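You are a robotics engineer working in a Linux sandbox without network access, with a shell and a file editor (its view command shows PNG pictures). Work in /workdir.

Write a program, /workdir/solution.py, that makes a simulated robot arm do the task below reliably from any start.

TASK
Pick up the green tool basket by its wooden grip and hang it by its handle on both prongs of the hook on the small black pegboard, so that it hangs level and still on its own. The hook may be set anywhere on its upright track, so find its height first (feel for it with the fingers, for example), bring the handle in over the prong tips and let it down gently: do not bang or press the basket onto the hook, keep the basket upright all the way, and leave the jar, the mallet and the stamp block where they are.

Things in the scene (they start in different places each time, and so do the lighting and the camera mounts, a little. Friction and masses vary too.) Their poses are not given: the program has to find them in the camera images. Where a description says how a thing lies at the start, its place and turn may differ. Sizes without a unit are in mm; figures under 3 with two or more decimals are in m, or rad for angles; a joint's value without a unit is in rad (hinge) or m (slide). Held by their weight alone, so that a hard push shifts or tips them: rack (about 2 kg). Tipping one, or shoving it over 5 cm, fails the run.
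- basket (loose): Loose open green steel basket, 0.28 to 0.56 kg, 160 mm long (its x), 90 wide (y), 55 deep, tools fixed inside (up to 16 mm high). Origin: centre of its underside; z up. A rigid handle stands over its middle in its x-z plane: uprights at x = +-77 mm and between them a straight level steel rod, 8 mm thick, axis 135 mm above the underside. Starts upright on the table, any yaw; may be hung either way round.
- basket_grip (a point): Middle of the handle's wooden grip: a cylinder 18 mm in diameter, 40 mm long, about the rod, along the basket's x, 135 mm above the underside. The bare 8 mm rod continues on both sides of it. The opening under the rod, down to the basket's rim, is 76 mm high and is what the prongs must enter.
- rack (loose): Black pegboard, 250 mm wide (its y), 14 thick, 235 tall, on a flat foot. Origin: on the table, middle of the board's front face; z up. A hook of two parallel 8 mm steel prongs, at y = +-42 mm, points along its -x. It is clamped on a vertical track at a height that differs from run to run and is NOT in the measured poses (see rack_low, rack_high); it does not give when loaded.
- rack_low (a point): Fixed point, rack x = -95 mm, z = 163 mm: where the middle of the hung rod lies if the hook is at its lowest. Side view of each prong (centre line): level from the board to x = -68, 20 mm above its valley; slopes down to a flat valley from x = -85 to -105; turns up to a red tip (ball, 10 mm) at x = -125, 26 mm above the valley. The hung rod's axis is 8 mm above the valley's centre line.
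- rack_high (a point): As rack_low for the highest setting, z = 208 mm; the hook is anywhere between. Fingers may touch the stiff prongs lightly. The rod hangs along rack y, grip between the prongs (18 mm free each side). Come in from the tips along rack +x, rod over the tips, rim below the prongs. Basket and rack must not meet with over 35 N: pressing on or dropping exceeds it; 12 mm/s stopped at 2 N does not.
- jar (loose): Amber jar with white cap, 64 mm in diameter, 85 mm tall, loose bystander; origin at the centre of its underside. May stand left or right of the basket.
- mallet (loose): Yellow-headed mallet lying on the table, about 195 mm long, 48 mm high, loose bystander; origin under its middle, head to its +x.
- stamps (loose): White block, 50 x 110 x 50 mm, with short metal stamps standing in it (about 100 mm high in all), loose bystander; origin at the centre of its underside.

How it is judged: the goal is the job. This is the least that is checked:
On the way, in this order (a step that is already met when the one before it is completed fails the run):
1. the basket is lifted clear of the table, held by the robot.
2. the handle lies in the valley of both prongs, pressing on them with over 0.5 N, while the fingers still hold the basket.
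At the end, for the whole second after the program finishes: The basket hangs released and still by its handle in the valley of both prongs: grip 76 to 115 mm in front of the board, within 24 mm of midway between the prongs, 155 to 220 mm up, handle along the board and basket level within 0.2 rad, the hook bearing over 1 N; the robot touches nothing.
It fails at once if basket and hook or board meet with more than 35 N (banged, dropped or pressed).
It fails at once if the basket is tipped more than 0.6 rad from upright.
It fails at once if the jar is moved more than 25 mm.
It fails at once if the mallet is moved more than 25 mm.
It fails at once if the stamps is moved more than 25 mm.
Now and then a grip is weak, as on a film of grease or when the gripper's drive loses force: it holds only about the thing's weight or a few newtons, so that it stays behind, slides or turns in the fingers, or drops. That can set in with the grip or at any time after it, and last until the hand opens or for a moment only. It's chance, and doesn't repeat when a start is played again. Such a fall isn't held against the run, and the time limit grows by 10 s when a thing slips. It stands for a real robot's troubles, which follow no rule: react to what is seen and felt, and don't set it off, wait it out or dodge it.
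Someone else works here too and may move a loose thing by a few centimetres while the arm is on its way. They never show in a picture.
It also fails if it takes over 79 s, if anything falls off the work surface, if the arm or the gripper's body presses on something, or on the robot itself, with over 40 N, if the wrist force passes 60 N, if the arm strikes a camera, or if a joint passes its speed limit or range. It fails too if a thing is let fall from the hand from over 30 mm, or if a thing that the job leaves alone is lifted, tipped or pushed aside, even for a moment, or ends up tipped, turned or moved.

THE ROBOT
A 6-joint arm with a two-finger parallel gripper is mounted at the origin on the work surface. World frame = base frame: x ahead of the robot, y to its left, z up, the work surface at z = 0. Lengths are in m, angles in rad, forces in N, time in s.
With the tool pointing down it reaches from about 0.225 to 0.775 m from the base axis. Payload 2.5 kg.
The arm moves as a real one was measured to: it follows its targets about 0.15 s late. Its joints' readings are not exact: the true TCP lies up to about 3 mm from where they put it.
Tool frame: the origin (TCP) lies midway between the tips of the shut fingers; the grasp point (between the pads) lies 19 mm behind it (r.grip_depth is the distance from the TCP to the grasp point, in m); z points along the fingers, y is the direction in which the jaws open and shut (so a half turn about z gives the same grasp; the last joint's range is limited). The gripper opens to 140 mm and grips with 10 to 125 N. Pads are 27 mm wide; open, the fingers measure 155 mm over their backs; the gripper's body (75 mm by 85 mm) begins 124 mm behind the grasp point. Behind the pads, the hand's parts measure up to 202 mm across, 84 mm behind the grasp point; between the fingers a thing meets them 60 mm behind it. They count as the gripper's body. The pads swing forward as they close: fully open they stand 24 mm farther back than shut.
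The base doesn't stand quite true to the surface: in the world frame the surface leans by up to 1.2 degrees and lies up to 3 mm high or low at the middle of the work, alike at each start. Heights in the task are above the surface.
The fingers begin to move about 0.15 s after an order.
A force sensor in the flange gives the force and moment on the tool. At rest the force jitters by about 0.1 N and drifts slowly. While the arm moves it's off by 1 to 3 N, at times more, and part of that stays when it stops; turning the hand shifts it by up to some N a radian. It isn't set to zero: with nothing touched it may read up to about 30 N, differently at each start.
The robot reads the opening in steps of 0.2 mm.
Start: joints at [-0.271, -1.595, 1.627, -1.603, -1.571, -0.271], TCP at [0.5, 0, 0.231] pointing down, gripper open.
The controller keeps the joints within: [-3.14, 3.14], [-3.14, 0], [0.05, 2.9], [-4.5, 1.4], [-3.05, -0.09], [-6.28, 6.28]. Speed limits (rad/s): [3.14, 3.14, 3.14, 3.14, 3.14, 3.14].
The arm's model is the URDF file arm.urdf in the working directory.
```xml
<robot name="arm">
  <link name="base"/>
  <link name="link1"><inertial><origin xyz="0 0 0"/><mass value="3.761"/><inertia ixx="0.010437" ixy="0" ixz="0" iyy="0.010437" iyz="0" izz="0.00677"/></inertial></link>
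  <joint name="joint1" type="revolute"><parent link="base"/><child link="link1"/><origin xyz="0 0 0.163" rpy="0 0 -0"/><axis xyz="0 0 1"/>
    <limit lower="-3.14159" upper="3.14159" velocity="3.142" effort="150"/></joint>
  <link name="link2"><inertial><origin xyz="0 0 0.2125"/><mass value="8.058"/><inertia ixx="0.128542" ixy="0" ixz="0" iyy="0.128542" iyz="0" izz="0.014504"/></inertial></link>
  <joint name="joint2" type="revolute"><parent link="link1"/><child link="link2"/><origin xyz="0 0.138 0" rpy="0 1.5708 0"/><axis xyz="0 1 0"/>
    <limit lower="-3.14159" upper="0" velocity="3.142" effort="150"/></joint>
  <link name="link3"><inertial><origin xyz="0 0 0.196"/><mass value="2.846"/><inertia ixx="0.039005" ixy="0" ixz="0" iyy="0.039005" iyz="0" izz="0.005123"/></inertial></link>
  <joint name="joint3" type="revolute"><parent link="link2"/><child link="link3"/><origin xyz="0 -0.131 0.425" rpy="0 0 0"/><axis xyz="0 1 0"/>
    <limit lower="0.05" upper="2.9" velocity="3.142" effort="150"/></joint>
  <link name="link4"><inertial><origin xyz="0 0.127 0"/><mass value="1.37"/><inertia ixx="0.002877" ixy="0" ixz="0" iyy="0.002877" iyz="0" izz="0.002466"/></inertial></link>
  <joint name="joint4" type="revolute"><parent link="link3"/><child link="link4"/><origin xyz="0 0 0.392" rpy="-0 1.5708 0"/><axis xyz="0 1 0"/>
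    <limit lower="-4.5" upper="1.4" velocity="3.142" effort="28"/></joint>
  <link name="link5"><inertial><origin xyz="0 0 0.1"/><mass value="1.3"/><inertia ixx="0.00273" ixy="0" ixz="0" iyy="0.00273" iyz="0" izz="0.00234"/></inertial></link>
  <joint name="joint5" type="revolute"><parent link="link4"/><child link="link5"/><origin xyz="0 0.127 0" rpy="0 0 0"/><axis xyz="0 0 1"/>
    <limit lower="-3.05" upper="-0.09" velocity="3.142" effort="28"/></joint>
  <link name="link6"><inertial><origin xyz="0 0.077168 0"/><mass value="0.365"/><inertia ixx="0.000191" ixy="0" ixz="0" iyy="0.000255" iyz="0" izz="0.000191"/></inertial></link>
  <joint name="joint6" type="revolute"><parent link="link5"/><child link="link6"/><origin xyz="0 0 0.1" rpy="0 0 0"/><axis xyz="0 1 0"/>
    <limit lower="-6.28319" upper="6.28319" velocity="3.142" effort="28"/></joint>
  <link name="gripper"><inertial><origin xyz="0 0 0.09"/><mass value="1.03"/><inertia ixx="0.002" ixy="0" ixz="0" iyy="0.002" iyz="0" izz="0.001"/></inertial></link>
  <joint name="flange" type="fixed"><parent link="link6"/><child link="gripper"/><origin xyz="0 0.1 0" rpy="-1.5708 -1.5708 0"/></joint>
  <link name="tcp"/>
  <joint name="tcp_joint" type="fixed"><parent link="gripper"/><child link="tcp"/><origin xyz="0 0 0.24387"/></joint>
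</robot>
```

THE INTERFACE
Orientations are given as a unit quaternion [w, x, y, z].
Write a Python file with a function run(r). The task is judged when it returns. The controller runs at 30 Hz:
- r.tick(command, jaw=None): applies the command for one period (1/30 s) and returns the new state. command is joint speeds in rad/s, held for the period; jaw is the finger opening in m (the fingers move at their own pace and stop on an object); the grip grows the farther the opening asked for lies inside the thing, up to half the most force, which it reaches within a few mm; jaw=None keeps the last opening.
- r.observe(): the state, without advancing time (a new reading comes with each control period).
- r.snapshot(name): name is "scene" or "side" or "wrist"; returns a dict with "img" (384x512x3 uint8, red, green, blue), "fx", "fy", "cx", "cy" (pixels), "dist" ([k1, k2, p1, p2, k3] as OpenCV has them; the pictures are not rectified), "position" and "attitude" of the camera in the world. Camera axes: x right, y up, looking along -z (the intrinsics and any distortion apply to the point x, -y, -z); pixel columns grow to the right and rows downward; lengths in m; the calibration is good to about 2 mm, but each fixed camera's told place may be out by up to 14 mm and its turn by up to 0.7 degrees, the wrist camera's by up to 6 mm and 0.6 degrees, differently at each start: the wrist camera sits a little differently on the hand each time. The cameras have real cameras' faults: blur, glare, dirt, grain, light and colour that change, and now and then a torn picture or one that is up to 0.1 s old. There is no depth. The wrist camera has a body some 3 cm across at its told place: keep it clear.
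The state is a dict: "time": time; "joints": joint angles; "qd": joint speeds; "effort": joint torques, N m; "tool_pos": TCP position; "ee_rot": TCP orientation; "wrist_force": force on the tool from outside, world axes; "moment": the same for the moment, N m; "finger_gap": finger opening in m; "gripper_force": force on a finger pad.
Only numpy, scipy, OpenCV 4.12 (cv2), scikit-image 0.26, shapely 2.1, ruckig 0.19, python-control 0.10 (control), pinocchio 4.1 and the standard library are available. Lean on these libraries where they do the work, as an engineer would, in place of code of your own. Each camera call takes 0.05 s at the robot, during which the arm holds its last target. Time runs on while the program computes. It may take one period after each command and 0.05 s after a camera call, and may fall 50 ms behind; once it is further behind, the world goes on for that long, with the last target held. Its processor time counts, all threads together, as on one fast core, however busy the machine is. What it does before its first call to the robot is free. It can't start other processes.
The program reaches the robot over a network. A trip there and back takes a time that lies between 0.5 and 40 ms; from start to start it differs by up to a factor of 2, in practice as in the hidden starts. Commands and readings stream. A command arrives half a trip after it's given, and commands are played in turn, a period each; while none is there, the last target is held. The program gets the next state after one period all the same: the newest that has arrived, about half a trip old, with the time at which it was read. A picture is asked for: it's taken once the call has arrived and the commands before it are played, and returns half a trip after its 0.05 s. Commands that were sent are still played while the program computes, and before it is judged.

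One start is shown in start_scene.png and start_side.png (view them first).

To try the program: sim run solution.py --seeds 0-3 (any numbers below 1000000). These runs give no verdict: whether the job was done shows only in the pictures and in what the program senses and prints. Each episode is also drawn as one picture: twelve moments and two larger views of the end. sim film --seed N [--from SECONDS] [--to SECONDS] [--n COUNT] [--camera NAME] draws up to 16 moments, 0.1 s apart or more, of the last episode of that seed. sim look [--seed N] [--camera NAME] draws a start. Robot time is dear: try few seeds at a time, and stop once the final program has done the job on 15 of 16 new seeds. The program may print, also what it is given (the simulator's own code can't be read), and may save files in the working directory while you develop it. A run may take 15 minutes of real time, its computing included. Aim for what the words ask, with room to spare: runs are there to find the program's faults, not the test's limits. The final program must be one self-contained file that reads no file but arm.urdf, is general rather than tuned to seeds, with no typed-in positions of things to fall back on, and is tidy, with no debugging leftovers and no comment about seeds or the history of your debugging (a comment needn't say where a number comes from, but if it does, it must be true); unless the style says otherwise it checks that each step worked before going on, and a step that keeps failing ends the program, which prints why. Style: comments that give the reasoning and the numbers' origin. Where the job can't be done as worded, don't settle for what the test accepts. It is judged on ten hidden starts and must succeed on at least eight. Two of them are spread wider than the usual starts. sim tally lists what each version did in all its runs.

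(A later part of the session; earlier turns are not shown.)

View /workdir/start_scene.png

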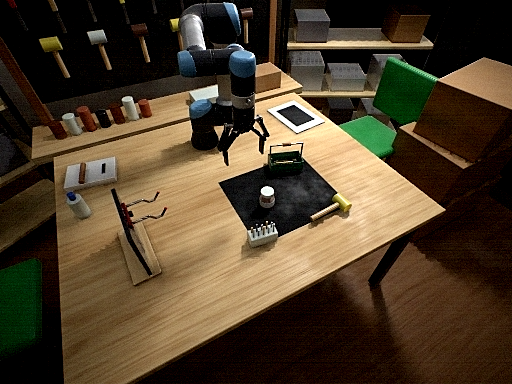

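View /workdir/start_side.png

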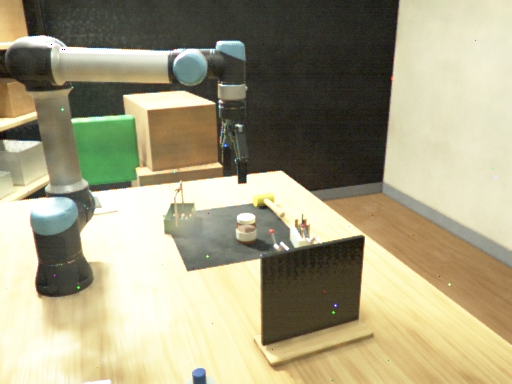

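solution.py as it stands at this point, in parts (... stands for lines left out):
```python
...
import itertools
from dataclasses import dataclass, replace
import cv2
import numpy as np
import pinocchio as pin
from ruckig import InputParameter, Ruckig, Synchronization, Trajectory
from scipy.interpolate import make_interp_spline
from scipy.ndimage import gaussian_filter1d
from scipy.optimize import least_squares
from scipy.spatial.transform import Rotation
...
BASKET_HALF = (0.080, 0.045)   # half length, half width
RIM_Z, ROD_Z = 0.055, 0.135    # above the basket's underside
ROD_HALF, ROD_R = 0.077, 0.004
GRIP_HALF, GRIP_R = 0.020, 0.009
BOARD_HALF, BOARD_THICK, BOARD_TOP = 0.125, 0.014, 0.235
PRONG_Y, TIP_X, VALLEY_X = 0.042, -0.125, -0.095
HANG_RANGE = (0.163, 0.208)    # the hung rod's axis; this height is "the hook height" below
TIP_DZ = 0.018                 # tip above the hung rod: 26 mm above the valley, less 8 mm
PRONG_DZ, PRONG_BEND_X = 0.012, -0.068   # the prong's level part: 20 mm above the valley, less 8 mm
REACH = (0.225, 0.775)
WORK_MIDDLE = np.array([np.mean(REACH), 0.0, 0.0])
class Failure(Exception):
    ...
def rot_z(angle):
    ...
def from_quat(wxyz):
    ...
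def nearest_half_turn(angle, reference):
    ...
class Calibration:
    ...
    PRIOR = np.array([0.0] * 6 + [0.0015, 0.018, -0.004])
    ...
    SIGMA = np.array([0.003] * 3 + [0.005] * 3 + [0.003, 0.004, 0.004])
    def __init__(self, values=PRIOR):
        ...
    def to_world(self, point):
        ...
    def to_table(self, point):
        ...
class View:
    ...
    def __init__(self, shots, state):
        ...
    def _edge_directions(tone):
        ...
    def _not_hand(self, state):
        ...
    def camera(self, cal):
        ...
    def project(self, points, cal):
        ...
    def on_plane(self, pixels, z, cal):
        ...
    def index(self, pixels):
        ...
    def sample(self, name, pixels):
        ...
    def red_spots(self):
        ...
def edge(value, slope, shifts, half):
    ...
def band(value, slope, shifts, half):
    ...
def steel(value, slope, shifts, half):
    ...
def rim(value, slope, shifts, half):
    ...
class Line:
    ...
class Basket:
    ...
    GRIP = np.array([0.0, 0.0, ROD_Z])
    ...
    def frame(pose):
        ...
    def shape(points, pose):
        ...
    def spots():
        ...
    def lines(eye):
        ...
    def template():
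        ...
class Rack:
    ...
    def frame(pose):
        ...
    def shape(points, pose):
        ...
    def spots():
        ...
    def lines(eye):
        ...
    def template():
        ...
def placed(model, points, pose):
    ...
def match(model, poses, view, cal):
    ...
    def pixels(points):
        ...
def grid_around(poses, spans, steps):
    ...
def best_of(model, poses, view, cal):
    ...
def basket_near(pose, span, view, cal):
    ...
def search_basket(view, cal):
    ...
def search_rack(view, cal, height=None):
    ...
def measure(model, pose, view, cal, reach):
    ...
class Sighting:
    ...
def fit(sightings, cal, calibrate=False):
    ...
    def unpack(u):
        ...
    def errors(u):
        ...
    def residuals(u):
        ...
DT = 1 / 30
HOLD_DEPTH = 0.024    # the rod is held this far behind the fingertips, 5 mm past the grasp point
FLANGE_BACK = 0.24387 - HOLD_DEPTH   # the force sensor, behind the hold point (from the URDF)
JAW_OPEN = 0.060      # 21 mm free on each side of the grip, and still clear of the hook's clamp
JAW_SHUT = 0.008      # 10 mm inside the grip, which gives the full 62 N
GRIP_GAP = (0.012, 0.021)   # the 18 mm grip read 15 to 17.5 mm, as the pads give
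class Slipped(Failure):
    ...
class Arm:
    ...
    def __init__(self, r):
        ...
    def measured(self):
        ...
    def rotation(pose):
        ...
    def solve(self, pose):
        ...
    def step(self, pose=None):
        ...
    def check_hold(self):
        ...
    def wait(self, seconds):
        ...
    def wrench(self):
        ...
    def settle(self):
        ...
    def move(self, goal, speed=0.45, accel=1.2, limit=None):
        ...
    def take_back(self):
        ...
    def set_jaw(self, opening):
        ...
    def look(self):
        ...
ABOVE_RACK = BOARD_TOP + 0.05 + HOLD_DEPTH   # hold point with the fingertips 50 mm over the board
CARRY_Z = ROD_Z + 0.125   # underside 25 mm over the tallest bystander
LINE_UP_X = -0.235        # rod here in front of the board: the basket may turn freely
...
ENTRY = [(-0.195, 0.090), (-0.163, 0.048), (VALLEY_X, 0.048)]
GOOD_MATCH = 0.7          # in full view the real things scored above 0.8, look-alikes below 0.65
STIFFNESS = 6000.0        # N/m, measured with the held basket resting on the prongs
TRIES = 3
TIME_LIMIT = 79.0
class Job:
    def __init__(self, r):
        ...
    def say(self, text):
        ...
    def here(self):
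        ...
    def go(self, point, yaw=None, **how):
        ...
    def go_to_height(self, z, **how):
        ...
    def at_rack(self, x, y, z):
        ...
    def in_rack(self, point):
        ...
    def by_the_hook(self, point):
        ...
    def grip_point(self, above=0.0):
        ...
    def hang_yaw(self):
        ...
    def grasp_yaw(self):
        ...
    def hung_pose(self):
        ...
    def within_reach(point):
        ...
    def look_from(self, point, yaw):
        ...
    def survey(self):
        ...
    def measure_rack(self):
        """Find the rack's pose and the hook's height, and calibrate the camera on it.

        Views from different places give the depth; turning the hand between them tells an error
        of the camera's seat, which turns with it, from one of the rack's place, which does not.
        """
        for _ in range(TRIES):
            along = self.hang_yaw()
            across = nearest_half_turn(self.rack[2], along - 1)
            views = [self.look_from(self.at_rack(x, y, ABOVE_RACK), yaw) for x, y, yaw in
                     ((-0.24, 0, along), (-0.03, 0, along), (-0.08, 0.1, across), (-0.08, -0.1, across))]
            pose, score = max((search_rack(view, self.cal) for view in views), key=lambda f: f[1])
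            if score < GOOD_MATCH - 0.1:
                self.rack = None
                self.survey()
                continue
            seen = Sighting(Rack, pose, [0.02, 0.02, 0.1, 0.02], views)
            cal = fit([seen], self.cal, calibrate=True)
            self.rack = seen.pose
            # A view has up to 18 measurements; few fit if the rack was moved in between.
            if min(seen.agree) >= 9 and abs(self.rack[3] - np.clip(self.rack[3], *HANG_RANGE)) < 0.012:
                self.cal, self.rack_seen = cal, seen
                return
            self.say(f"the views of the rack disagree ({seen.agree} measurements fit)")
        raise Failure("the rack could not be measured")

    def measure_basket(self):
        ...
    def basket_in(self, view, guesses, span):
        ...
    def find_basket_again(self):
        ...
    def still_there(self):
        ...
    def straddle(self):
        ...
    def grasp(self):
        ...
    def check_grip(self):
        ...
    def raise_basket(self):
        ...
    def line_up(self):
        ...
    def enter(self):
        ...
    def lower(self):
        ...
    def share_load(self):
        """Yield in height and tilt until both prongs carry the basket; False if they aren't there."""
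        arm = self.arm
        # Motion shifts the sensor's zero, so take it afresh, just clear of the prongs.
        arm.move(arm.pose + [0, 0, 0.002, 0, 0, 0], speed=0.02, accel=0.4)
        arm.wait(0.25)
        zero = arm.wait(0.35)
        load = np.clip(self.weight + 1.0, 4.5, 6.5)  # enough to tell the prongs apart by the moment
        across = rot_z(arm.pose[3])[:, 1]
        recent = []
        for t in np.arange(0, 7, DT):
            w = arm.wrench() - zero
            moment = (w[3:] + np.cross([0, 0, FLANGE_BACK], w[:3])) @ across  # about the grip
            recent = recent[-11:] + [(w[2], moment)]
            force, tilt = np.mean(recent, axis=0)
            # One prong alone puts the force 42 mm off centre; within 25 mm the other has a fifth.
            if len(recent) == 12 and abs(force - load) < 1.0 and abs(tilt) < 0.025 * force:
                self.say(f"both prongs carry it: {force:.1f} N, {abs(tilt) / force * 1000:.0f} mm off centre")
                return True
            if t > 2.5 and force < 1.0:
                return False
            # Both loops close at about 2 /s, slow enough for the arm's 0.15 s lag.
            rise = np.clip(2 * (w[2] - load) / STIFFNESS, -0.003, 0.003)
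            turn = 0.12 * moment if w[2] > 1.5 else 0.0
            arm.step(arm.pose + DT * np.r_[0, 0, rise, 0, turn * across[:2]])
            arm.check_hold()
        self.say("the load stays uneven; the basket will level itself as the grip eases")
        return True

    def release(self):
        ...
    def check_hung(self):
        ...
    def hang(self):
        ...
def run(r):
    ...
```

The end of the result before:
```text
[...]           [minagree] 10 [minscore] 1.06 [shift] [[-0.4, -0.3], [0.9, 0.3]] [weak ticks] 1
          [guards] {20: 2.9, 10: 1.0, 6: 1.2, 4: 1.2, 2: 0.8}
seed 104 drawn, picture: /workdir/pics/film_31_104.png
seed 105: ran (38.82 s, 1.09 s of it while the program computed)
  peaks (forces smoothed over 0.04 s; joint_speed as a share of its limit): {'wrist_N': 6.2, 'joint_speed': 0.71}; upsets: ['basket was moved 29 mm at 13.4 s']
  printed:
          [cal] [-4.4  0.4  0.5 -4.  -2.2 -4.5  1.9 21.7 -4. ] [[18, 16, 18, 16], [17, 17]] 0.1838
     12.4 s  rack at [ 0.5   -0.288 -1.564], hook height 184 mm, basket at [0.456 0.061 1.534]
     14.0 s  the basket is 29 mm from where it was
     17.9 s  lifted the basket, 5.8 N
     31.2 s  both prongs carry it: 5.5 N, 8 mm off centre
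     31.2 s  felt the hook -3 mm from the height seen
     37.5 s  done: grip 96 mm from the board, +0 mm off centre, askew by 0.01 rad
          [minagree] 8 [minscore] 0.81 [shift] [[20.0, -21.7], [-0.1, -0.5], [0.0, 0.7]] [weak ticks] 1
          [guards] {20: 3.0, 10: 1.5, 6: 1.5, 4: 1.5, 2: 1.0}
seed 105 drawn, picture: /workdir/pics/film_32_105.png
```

```bash
cd /workdir; python3 - <<'E'
s=open('dev/task.py').read()
def rep(a,b):
    global s
    assert s.count(a)==1,a
    s=s.replace(a,b)
rep("((-0.24, 0, along), (-0.03, 0, along),","((-0.25, 0, along), (-0.06, 0, along),")
rep("if min(seen.agree) >= 9 and abs","if min(seen.agree) >= 8 and abs")
rep("within 25 mm the other has a fifth.","within 20 mm the other has a quarter.")
rep("abs(force - load) < 1.0 and abs(tilt) < 0.025 * force","abs(force - load) < 0.8 and abs(tilt) < 0.02 * force")
open('dev/task.py','w').write(s)
E
cat dev/head.py dev/vision.py dev/task.py > solution.py
cat > dev/t6.py <<'E'
import pickle,glob
exec(open('solution.py').read())
np.set_printoptions(precision=2,suppress=True,linewidth=200)
rng=np.random.default_rng(0)
for f in sorted(glob.glob('data/run_[0-9]*')):
    d=pickle.load(open(f,'rb')); W=d['views']; cal=Calibration(d['cal']); n=sum(v['pose'][2]>.4 for v in W[:4])
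    v=View(W[0]['shots'],W[0]['state']); b,sb=search_basket(v,Calibration())
    # hide the basket and the rack's tips: best look-alike
    v2=View(W[0]['shots'],W[0]['state']); m=np.ones_like(v2.free,np.uint8)
    cv2.circle(m,tuple(v.project(np.r_[b[:2],.07],cal).astype(int).tolist()),48,0,-1)
    for p in v.project(placed(Rack,Rack.spots(),d['rack']),cal): cv2.circle(m,tuple(p.astype(int).tolist()),9,0,-1)
    v2.free&=m>0
    fb,fr=search_basket(v2,cal)[1],search_rack(v2,cal)[1]
    tr=max(search_rack(View(w['shots'],w['state']),cal)[1] for w in W[n:n+4])
    # close looks: start from a guess 30 mm off, and from one far off
    j=Job.__new__(Job); j.cal=cal; res=[]
    w=[w for w in W if .17<w['pose'][2]<.22 and w['state']['finger_gap']>.03][-1]; V=View(w['shots'],w['state']); t=j.basket_in(V,[w['basket']],.048)
    for a in (0,1.57,3.14,4.7):
        p=j.basket_in(V,[t+np.r_[.035*np.cos(a+t[2]),.035*np.sin(a+t[2]),0,0,0,0]],.048); res.append(None if p is None else round(float(np.hypot(*(p-t)[:2])*1000),1))
    far=[j.basket_in(V,[t+np.r_[.17*np.cos(a+t[2]),.17*np.sin(a+t[2]),0,0,0,0]],.048) is not None for a in (1.57,4.7)]
    print(f[9:-4],'true',round(sb,2),round(tr,2),'false',round(fb,2),round(fr,2),res,far)
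E
OMP_NUM_THREADS=1 python3 dev/t6.py; awk 'length>110' solution.py | wc -l; cat solution.py | sed -n 1,470p
```

```text
0 true 1.2 1.09 false 0.47 0.52 [0.1, 0.1, 0.2, 0.0] [False, False]
1 true 1.37 1.11 false 0.64 0.45 [0.1, 0.0, 0.1, 0.1] [False, False]
100 true 1.23 1.13 false 0.57 0.47 [0.0, 0.1, 0.1, 0.1] [False, False]
101 true 1.29 1.12 false 0.6 0.44 [0.4, 0.3, 0.3, 0.4] [False, False]
102 true 1.16 1.11 false 0.5 0.52 [0.0, 0.1, 0.1, 0.0] [False, False]
103 true 1.13 1.08 false 0.64 0.45 [0.1, 0.1, 0.0, 0.1] [False, False]
104 true 1.34 1.12 false 0.52 0.5 [0.0, 0.1, 0.1, 0.0] [False, False]
105 true 1.37 1.1 false 0.58 0.64 [0.1, 0.1, 0.1, 0.0] [False, False]
14 true 1.21 1.09 false 0.6 0.39 [0.9, 0.0, 0.8, 0.8] [False, False]
17 true 1.18 1.11 false 0.43 0.42 [0.1, 0.2, 0.1, 0.1] [False, False]
19 true 1.24 1.11 false 0.57 0.42 [0.1, 0.1, 0.1, 0.1] [False, False]
2 true 0.97 1.11 false 0.74 0.36 [0.1, 0.0, 0.1, 0.2] [False, False]
20 true 1.17 1.09 false 0.62 0.42 [0.1, 0.3, 0.1, 0.0] [False, False]
23 true 1.19 1.11 false 0.61 0.6 [0.1, 0.1, 0.1, 0.1] [False, False]
6 true 1.0 1.08 false 0.58 0.5 [0.1, 0.1, 0.3, 0.1] [False, False]
14
"""Hang the green tool basket on the two-pronged hook of the pegboard."""
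import itertools
from dataclasses import dataclass, replace

import cv2
import numpy as np
import pinocchio as pin
from ruckig import InputParameter, Ruckig, Synchronization, Trajectory
from scipy.interpolate import make_interp_spline
from scipy.ndimage import gaussian_filter1d
from scipy.optimize import least_squares
from scipy.spatial.transform import Rotation

cv2.setNumThreads(1)  # processor time of all threads is charged, so more of them gain nothing

# ------------------------------------------------------------------ sizes from the task (m)
BASKET_HALF = (0.080, 0.045)   # half length, half width
RIM_Z, ROD_Z = 0.055, 0.135    # above the basket's underside
ROD_HALF, ROD_R = 0.077, 0.004
GRIP_HALF, GRIP_R = 0.020, 0.009
BOARD_HALF, BOARD_THICK, BOARD_TOP = 0.125, 0.014, 0.235
PRONG_Y, TIP_X, VALLEY_X = 0.042, -0.125, -0.095
HANG_RANGE = (0.163, 0.208)    # the hung rod's axis; this height is "the hook height" below
TIP_DZ = 0.018                 # tip above the hung rod: 26 mm above the valley, less 8 mm
PRONG_DZ, PRONG_BEND_X = 0.012, -0.068   # the prong's level part: 20 mm above the valley, less 8 mm
REACH = (0.225, 0.775)
WORK_MIDDLE = np.array([np.mean(REACH), 0.0, 0.0])


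class Failure(Exception):
    """A step did not work; the text says why."""


def rot_z(angle):
    c, s = np.cos(angle), np.sin(angle)
    return np.array([[c, -s, 0.0], [s, c, 0.0], [0.0, 0.0, 1.0]])


def from_quat(wxyz):
    return Rotation.from_quat(np.roll(wxyz, -1)).as_matrix()


def nearest_half_turn(angle, reference):
    """`angle` plus as many half turns as bring it nearest to `reference`."""
    return reference + (angle - reference + np.pi / 2) % np.pi - np.pi / 2


# ------------------------------------------------------------------ pictures
class Calibration:
    """What the task leaves uncertain: the wrist camera's seat and the lie of the surface.

    Poses of things are kept in the table frame: the world frame, raised and leant so that the
    surface is z = 0. Values: camera shift (3), camera turn (3), surface height, lean (2).
    """
    # The surface lies alike at each start; its prior is what this same fit finds in good light.
    PRIOR = np.array([0.0] * 6 + [0.0015, 0.018, -0.004])
    # Camera and height: about half the task's bounds of 6 mm, 0.6 deg and 3 mm (plus the arm's
    # own 3 mm). Lean: the scatter of that fit.
    SIGMA = np.array([0.003] * 3 + [0.005] * 3 + [0.003, 0.004, 0.004])

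    def __init__(self, values=PRIOR):
        self.values = values
        self.shift, self.turn = self.values[:3], pin.exp3(self.values[3:6])
        self.lean = self.values[7:9]
        self.rot = pin.exp3(np.r_[self.lean, 0.0])
        self.origin = WORK_MIDDLE - self.rot @ WORK_MIDDLE + [0.0, 0.0, self.values[6]]

    def to_world(self, point):
        return self.rot @ point + self.origin

    def to_table(self, point):
        return self.rot.T @ (point - self.origin)


class View:
    """A wrist picture taken at rest, reduced to maps that depend little on the exposure."""

    def __init__(self, shots, state):
        shot = shots[-1]
        self.K = np.array([[shot["fx"], 0, shot["cx"]], [0, shot["fy"], shot["cy"]], [0, 0, 1]])
        self.rot = from_quat(shot["attitude"]) * [1, -1, -1]  # OpenCV's axes: y down, z ahead
        self.pos = np.array(shot["position"])
        # The median of three throws out a torn picture and thins the grain.
        img = np.sort(np.stack([s["img"] for s in shots]), axis=0)[len(shots) // 2]
        if np.any(shot["dist"]):
            img = cv2.undistort(img, self.K, np.array(shot["dist"]))
        self.img = img
        rgb = cv2.GaussianBlur(img.astype(np.float32), (0, 0), 0.8)  # hides the colour mosaic
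        r, g, b = cv2.split(rgb)
        # Colours are taken relative to brightness, plus an offset that keeps grain colourless.
        grain = np.median(np.abs(g - cv2.medianBlur(g, 5))[::4, ::4])
        bright = cv2.max(cv2.max(r, g), b) + np.float32(20 + 15 * grain)
        self.maps = {
            "green": np.clip((g - cv2.max(r, 0.8 * b + 0.2 * r)) / bright * 4, -0.3, 1),
            # Wood falls evenly from red to blue; only red paint has green as low as blue.
            "red": np.clip((r - g - np.abs(g - b)) / bright * 2, 0, 1),
            "wood": np.clip((r - b) / bright * 3, 0, 1),
            "dark": -np.log((r + g + b) / 3 + 25) / 2,
            "tone": np.sqrt(rgb + 8) / 8,
        }
        light = self.maps["tone"][..., 1]
        self.maps["ridge"] = np.clip(3 * (light - cv2.morphologyEx(light, cv2.MORPH_OPEN, np.ones((5, 5)))), 0, 1)
        self.direction = self._edge_directions(self.maps["tone"])
        self.free = self._not_hand(state)

    @staticmethod
    def _edge_directions(tone):
        """Structure tensor as (cos, sin) of twice the gradient's angle; short where flat."""
        gx, gy = cv2.Sobel(tone, -1, 1, 0), cv2.Sobel(tone, -1, 0, 1)
        xx, yy, xy = (cv2.GaussianBlur(cv2.transform(m, np.ones((1, 3))), (0, 0), 1.0)
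                      for m in (gx * gx, gy * gy, gx * gy))
        power = xx + yy
        scale = power + 3 * np.median(power[::4, ::4]) + 0.1
        return (xx - yy) / scale, 2 * xy / scale

    def _not_hand(self, state):
        """Mask of the pixels the gripper leaves free (its outline was matched to pictures)."""
        half = state["finger_gap"] / 2
        back = 0.024 * (half / 0.07) ** 2  # the pads stand 24 mm back when fully open
        # Each part is the hull of cross-sections: (half width in x, y from, y to, z), tool frame.
        pad = [(0.0135, half, half + 0.009, -back), (0.0135, half, half + 0.012, -0.07 - back)]
        links = [(0.0135, half - 0.002, half + 0.03, -0.08 - back), (0.016, 0.004, 0.07, -0.172)]
        body = [(0.018, 0.0, 0.045, -0.152), (0.038, 0.0, 0.06, -0.19)]
        tool = from_quat(state["ee_rot"])
        mask = np.ones(self.img.shape[:2], np.uint8)
        for part, side in itertools.product((pad, links, body), (-1, 1)):
            corners = np.array([(sx * w, side * y, z) for w, *ys, z in part
                                for y in ys for sx in (-1, 1)])
            pixels = self.project(corners @ tool.T + state["tool_pos"], Calibration(np.zeros(9)))
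            cv2.fillConvexPoly(mask, cv2.convexHull(pixels.astype(np.int32)), 0)
        # 6 px all round cover the camera's unknown seat, and keep samples off the picture's edge.
        return cv2.erode(mask, np.ones((13, 13), np.uint8), borderValue=0) > 0

    def camera(self, cal):
        """The camera's rotation and place in the table frame."""
        return cal.rot.T @ self.rot @ cal.turn, cal.to_table(self.pos + self.rot @ cal.shift)

    def project(self, points, cal):
        rot, pos = self.camera(cal)
        p = (points - pos) @ (rot @ self.K.T)
        return p[..., :2] / np.maximum(p[..., 2:], 0.01)

    def on_plane(self, pixels, z, cal):
        """Where the rays through `pixels` meet the level z."""
        rot, pos = self.camera(cal)
        rays = np.c_[pixels, np.ones(len(pixels))] @ (rot @ np.linalg.inv(self.K)).T
        return pos + rays * (z - pos[2]) / rays[:, 2:]

    def index(self, pixels):
        """Nearest-pixel index; points outside land on the border, which is not `free`."""
        rows, cols = self.free.shape
        return (np.clip(pixels[..., 1] + 0.5, 0, rows - 1).astype(np.intp),
                np.clip(pixels[..., 0] + 0.5, 0, cols - 1).astype(np.intp))

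    def sample(self, name, pixels):
        return cv2.remap(self.maps[name], pixels.astype(np.float32), None, cv2.INTER_LINEAR)

    def red_spots(self):
        """Centres of small round red blobs, reddest first."""
        red = self.maps["red"]
        blob = cv2.GaussianBlur(red, (0, 0), 1.5) - cv2.GaussianBlur(red, (0, 0), 4.0)
        peaks = (blob == cv2.dilate(blob, np.ones((7, 7)))) & (blob > 0.07) & self.free
        spots = []
        for row, col in sorted(np.argwhere(peaks), key=lambda p: -blob[tuple(p)])[:16]:
            patch = red[row - 6:row + 7, col - 6:col + 7]
            m = cv2.moments((patch > 0.5 * patch.max()).astype(np.uint8))
            spots.append((col - 6 + m["m10"] / m["m00"], row - 6 + m["m01"] / m["m00"]))
        return np.array(spots).reshape(-1, 2)


# ------------------------------------------------------------------ models of the two things
# A feature is found from the profile of a map across it. Each of the following functions gives the
# strength of its kind of feature at some shifts (px) from where it is expected; `value` and
# `slope` read the profile at any shifts, and shifts grow away from the thing.
def edge(value, slope, shifts, half):
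    """The map steps down and stays down (sharpening draws false steps just inside)."""
    beyond = np.max([value(shifts + d) for d in (2, 3, 4, 5)], axis=0)
    return np.minimum(-slope(shifts), (value(shifts - 1.5) - beyond) / 2)


def band(value, slope, shifts, half):
    """The map is high over the feature's width."""
    return (slope(shifts - half) - slope(shifts + half)) / 2


def steel(value, slope, shifts, half):
    """Two edges a width apart: steel may be lighter or darker than what lies behind it."""
    return np.sqrt(np.linalg.norm(slope(shifts - half), axis=1) * np.linalg.norm(slope(shifts + half), axis=1))


def rim(value, slope, shifts, half):
    """A thin line, bright in the green channel; against pale wood, a step up in the red one."""
    line = value(shifts)[:, 1] - np.maximum(value(shifts - 2.5), value(shifts + 2.5))[:, 1]
    rise = (value(shifts + 4) - value(shifts - 1))[:, 0] / 4
    return np.maximum(line, np.minimum(slope(shifts + half)[:, 0], rise) / 2)


@dataclass
class Line:
    """A straight feature of a model, measured in `pieces` parts."""
    a: np.ndarray
    b: np.ndarray
    kind: callable
    map: str
    pieces: int
    radius: float = 0.0
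    inside: np.ndarray = None   # a point on the thing's side, if the kind is one-sided


class Basket:
    """Pose: x, y, yaw, height of the underside, roll about the rod, pitch."""
    (_x, _y) = BASKET_HALF
    _rim = np.array([(-_x, -_y, RIM_Z), (_x, -_y, RIM_Z), (_x, _y, RIM_Z), (-_x, _y, RIM_Z)])
    GRIP = np.array([0.0, 0.0, ROD_Z])

    @staticmethod
    def frame(pose):
        rot = rot_z(pose[2]) @ pin.exp3(np.array([pose[4], pose[5], 0.0]))
        return rot, np.array([pose[0], pose[1], pose[3] + ROD_Z]) - rot @ Basket.GRIP

    @staticmethod
    def shape(points, pose):
        return points

    @staticmethod
    def spots():
        return np.zeros((0, 3))

    @staticmethod
    def lines(eye):
        wall = 0.0015  # half its thickness, as it looks in the pictures
        x, y = np.array(BASKET_HALF) - wall
        top = lambda dx, dy: np.array([dx, dy, RIM_Z])
        rod = lambda dx, dy=0.0: np.array([dx, dy, ROD_Z])
        lines = [Line(rod(-GRIP_HALF), rod(GRIP_HALF), band, "wood", 2, GRIP_R)]
        for s in (-1, 1):
            lines += [Line(top(-x, s * y), top(x, s * y), rim, "tone", 4, wall, top(0, 0)),
                      Line(rod(s * GRIP_HALF), rod(s * ROD_HALF), steel, "tone", 2, ROD_R),
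                      Line(rod(s * GRIP_HALF, -GRIP_R), rod(s * GRIP_HALF, GRIP_R), edge, "wood", 1, inside=rod(0))]
            # The short sides, leaving out the upright in the middle.
            lines += [Line(top(s * x, t * 0.01), top(s * x, t * y), rim, "tone", 1, wall, top(0, 0)) for t in (-1, 1)]
        return lines

    @staticmethod
    def template():
        """For the search: edges, and (map, weight, points) where a colour should or shouldn't be."""
        rim = Basket._rim
        edges = [(rim[i], rim[i - 1]) for i in range(4)]
        edges += [(Basket.GRIP, Basket.GRIP + [s * ROD_HALF, 0, 0]) for s in (-1, 1)]
        ring = np.concatenate([np.linspace(a, b, 5, endpoint=False) for a, b in edges[:4]])
        grip = Basket.GRIP + np.array([(x, y, 0) for x in (-0.014, 0, 0.014) for y in (-0.004, 0.004)])
        around = Basket.GRIP + np.array([(x, 0, 0) for x in (-0.04, -0.028, 0.028, 0.04)]
                                        + [(x, y, 0) for x in (-0.01, 0.01) for y in (-0.015, 0.015)])
        on_rim, outside = ring * [0.98, 0.965, 1], ring * [1.2, 1.35, 1]
        # The weights cancel on any even patch, so a green chair or the wooden table scores nothing.
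        # Glare turns the rim white, but it is then still a thin bright ridge.
        return edges, [("green", 0.6, on_rim), ("green", -0.6, outside),
                       ("ridge", 0.5, on_rim), ("ridge", -0.5, outside),
                       ("wood", 0.6, grip), ("wood", -0.6, around), ("green", -0.5, grip)]


class Rack:
    """Pose: x, y, yaw, hook height.

    Model points have a fourth coordinate, 1 on the hook (z counted from the hook height), else 0.
    """

    @staticmethod
    def frame(pose):
        return rot_z(pose[2]), np.array([pose[0], pose[1], 0.0])

    @staticmethod
    def shape(points, pose):
        return points[..., :3] + points[..., 3:] * [0.0, 0.0, pose[3]]

    @staticmethod
    def spots():
        return np.array([(TIP_X, s * PRONG_Y, TIP_DZ, 1) for s in (-1, 1)])

    @staticmethod
    def lines(eye):
        """The board's outline as seen from `eye` (above it), and the level part of each prong."""
        board = lambda x, y, z: np.array([x, y, z, 0])
        middle = board(BOARD_THICK / 2, 0, BOARD_TOP / 2)
        shows = {0.0: eye[0] < 0, BOARD_THICK: eye[0] > BOARD_THICK}  # the front, the back
        lines = []
        # An edge is part of the outline if just one of its two faces shows.
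        for x, s in itertools.product(shows, (-1, 1)):
            if not shows[x]:
                lines.append(Line(board(x, 0, BOARD_TOP), board(x, s * BOARD_HALF, BOARD_TOP),
                                  edge, "dark", 2, inside=board(BOARD_THICK / 2, 0, BOARD_TOP)))
            if shows[x] != (s * eye[1] > BOARD_HALF):  # from 30 mm up, which is clear of the foot
                lines.append(Line(board(x, s * BOARD_HALF, 0.03), board(x, s * BOARD_HALF, BOARD_TOP),
                                  edge, "dark", 4, inside=middle))
        for s in (-1, 1):
            a, b = (np.array([x, s * PRONG_Y, PRONG_DZ, 1]) for x in (-0.02, PRONG_BEND_X))
            lines.append(Line(a, b, steel, "tone", 1, ROD_R))
        return lines

    @staticmethod
    def template():
        corner = lambda s, z: np.array([0, s * BOARD_HALF, z, 0])
        edges = [(corner(s, 0.03), corner(s, BOARD_TOP)) for s in (-1, 1)]
        edges += [(corner(s, BOARD_TOP) + [BOARD_THICK, 0, 0, 0], corner(0, BOARD_TOP) + [BOARD_THICK, 0, 0, 0])
                  for s in (-1, 1)]
        edges += [tuple(np.array([x, s * PRONG_Y, PRONG_DZ, 1]) for x in (0, PRONG_BEND_X)) for s in (-1, 1)]
        clamp = np.array([(-0.005, y, PRONG_DZ + 0.008, 1) for y in (-0.04, -0.025, 0.025, 0.04)])
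        return edges, [("red", 0.6, Rack.spots()), ("red", 0.4, clamp)]


def placed(model, points, pose):
    """Model points in the table frame."""
    rot, pos = model.frame(pose)
    return model.shape(points, pose) @ rot.T + pos


# ------------------------------------------------------------------ search
def match(model, poses, view, cal):
    """How well each upright pose (rows of x, y, yaw, height) explains a view; about 1 at best."""
    cos, sin = np.cos(poses[:, 2:3]), np.sin(poses[:, 2:3])

    def pixels(points):
        x, y, z = points[:, :3].T
        rides = points[:, 3] if points.shape[1] == 4 else 1.0
        return view.project(np.stack([poses[:, :1] + cos * x - sin * y, poses[:, 1:2] + sin * x + cos * y,
                                      z + rides * poses[:, 3:4]], axis=-1), cal).astype(np.float32)

    edges, colours = model.template()
    a, b = (pixels(np.array(ends)) for ends in zip(*edges))
    step = b - a
    at = view.index(a[:, :, None] + step[:, :, None] * np.linspace(0.1, 0.9, 6, dtype=np.float32)[:, None])
    twice = 2 * np.arctan2(step[..., 1:], step[..., :1])
    along = -(view.direction[0][at] * np.cos(twice) + view.direction[1][at] * np.sin(twice))
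    score = 0.6 * (along * view.free[at]).mean(axis=(1, 2))
    for name, weight, points in colours:
        at = view.index(pixels(points))
        free = view.free[at]
        # A hidden point gains nothing; one that speaks against the pose counts even so.
        score += 0.6 * weight * (view.maps[name][at] * (free if weight > 0 else 1)).mean(axis=1)
    return score


def grid_around(poses, spans, steps):
    """Each pose varied on a grid of +-spans in x, y and yaw."""
    axes = [np.arange(-round(span / step), round(span / step) + 1) * step for span, step in zip(spans, steps)]
    moves = np.zeros((np.prod([len(a) for a in axes]), np.shape(poses)[-1]))
    moves[:, :3] = np.stack(np.meshgrid(*axes), axis=-1).reshape(-1, 3)
    return (np.atleast_2d(poses)[:, None] + moves).reshape(-1, moves.shape[1])


def best_of(model, poses, view, cal):
    """The best pose and its score. The peak is narrow, so the ten best are each tried finer."""
    best = poses[np.argsort(-match(model, poses, view, cal))[:10]]
    poses = grid_around(best, (0.004, 0.004, 0.06), (0.002, 0.002, 0.03))
    scores = match(model, poses, view, cal)
    return poses[scores.argmax()], scores.max()


def basket_near(pose, span, view, cal):
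    """Search every yaw (in steps of 7.5 deg) within `span` of a pose (in steps of 6 mm)."""
    return best_of(Basket, grid_around(pose, (span, span, np.pi / 2), (0.006, 0.006, np.pi / 24)), view, cal)


def search_basket(view, cal):
    """The best basket pose in a view of the table, and its score.

    It is looked for around basket-sized patches of green and, as poor light takes the colour
    away, around patches of parallel edges (its long walls, the tools and the rod).
    """
    cell = 0.006
    axis = np.arange(-REACH[1] - 0.2, REACH[1] + 0.2, cell)
    grid = np.stack([*np.meshgrid(axis, axis), np.full((len(axis),) * 2, 0.75 * RIM_Z)], axis=-1)
    at = view.index(view.project(grid, cal))
    blur = lambda image, size: cv2.GaussianBlur(image[at] * view.free[at], (0, 0), size / cell)
    green = np.maximum(view.maps["green"], 0)
    cues = [blur(green, 0.035) - blur(green, 0.08), np.hypot(*(blur(d, 0.03) for d in view.direction))]
    untried = np.hypot(grid[..., 0], grid[..., 1]) < REACH[1] + 0.02
    found = []
    for cue in cues * 3:
        place = grid.reshape(-1, 3)[(cue * untried).argmax()]
        found.append(basket_near(np.array([*place[:2], 0, 0, 0, 0]), 0.054, view, cal))
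        untried &= np.linalg.norm(grid - place, axis=-1) > 0.06
    return max(found, key=lambda f: f[1])


def search_rack(view, cal, height=None):
    """The best rack pose among all pairs of red spots that could be the tips, and its score."""
    spots, eye = view.red_spots(), view.camera(cal)[1]
    guess = np.mean(HANG_RANGE) if height is None else height
    poses = []
    for a, b in itertools.permutations(view.on_plane(spots, guess + TIP_DZ, cal), 2):
        # The tips are level and 84 mm apart, which fixes how far along their rays they lie.
        scale = 2 * PRONG_Y / max(np.linalg.norm(b - a), 1e-6)
        middle = eye + scale * ((a + b) / 2 - eye)
        if abs(middle[2] - TIP_DZ - guess) > (0.045 if height is None else 0.025):
            continue
        middle = (a + b) / 2 if height is not None else middle
        yaw = np.arctan2(*(b - a)[1::-1]) - np.pi / 2
        poses.append([*(middle - rot_z(yaw)[:, 0] * TIP_X)[:2], yaw, middle[2] - TIP_DZ])
    return best_of(Rack, np.array(poses), view, cal) if poses else (None, 0.0)


# ------------------------------------------------------------------ fitting
def measure(model, pose, view, cal, reach):
    """Look up to `reach` pixels to either side of each model feature for where it really is.

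    Returns rows of (model point, pixel found, direction in which it counts times its weight).
    """
    rot, pos = model.frame(pose)
    eye = view.camera(cal)[1]
    pixel = lambda points: view.project(placed(model, points, pose), cal)
    rows = []
    for line in model.lines(rot.T @ (eye - pos)):
        ends = pixel(np.array([line.a, line.b]))
        length = np.linalg.norm(ends[1] - ends[0])
        if length < 5 * line.pieces:
            continue
        normal = (ends[1] - ends[0])[::-1] * [1, -1] / length
        if line.inside is not None and normal @ (pixel(line.inside) - ends[0]) > 0:
            normal = -normal
        for part in np.linspace(0.06, 0.94, 9 * line.pieces).reshape(-1, 9):
            points = line.a + part[:, None] * (line.b - line.a)
            centre = pixel(points)
            if not view.free[view.index(centre)].all():
                continue
            half = 0.0
            if line.radius:
                a, b = placed(model, points[[4, -1]], pose)
                across = np.cross(b - a, a - eye)
                side = view.project(a + line.radius * across / np.linalg.norm(across), cal)
                half = abs(normal @ (side - centre[4]))
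            offsets = np.arange(-reach - half - 6, reach + half + 6.1, 0.25)
            profile = view.sample(line.map, centre[:, None] + offsets[:, None] * normal).mean(axis=0)
            slope = 4 * gaussian_filter1d(profile, 2, axis=0, order=1)  # per pixel
            shifts = np.arange(-reach, reach + 0.1, 0.25)
            strength = line.kind(*(make_interp_spline(offsets, p, k=1) for p in (profile, slope)), shifts, half)
            k = np.argmax(strength * np.exp(-0.5 * (shifts / reach) ** 2))  # prefer the nearer one
            if 0 < k < len(shifts) - 1 and strength[k] > 0.04:
                rows.append((points[4], centre[4] + shifts[k] * normal, normal * min(1.0, strength[k] / 0.12)))
    if len(model.spots()):
        spots = view.red_spots()
        for point, expected in zip(model.spots(), pixel(model.spots())):
            miss = np.linalg.norm(spots - expected, axis=1)
            if len(spots) and miss.min() < reach + 2:
                # The tips are what the basket must clear: each counts like several edge pieces.
                rows += [(point, spots[miss.argmin()], 2 * axis) for axis in np.eye(2)]
    if not rows:
        return model.spots()[:0], np.zeros((0, 2)), np.zeros((0, 2))
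    return [np.array(column) for column in zip(*rows)]


@dataclass
class Sighting:
    """A thing in some views.

    `sigma` is how far each pose value may be off (x and y along the thing's own axes); 0 holds it.
    """
    model: type
    pose: np.ndarray
    sigma: list
    views: list
    starts: list = None  # per view, a pose that suits it alone: where to measure first
    agree: list = None   # after a fit, per view: how many measurements lie within 1.5 px


def fit(sightings, cal, calibrate=False):
    """Fit the sightings' poses in place, searching a narrower band of pixels each round.

    Returns the calibration, which is fitted too if `calibrate` is set.
    """
```

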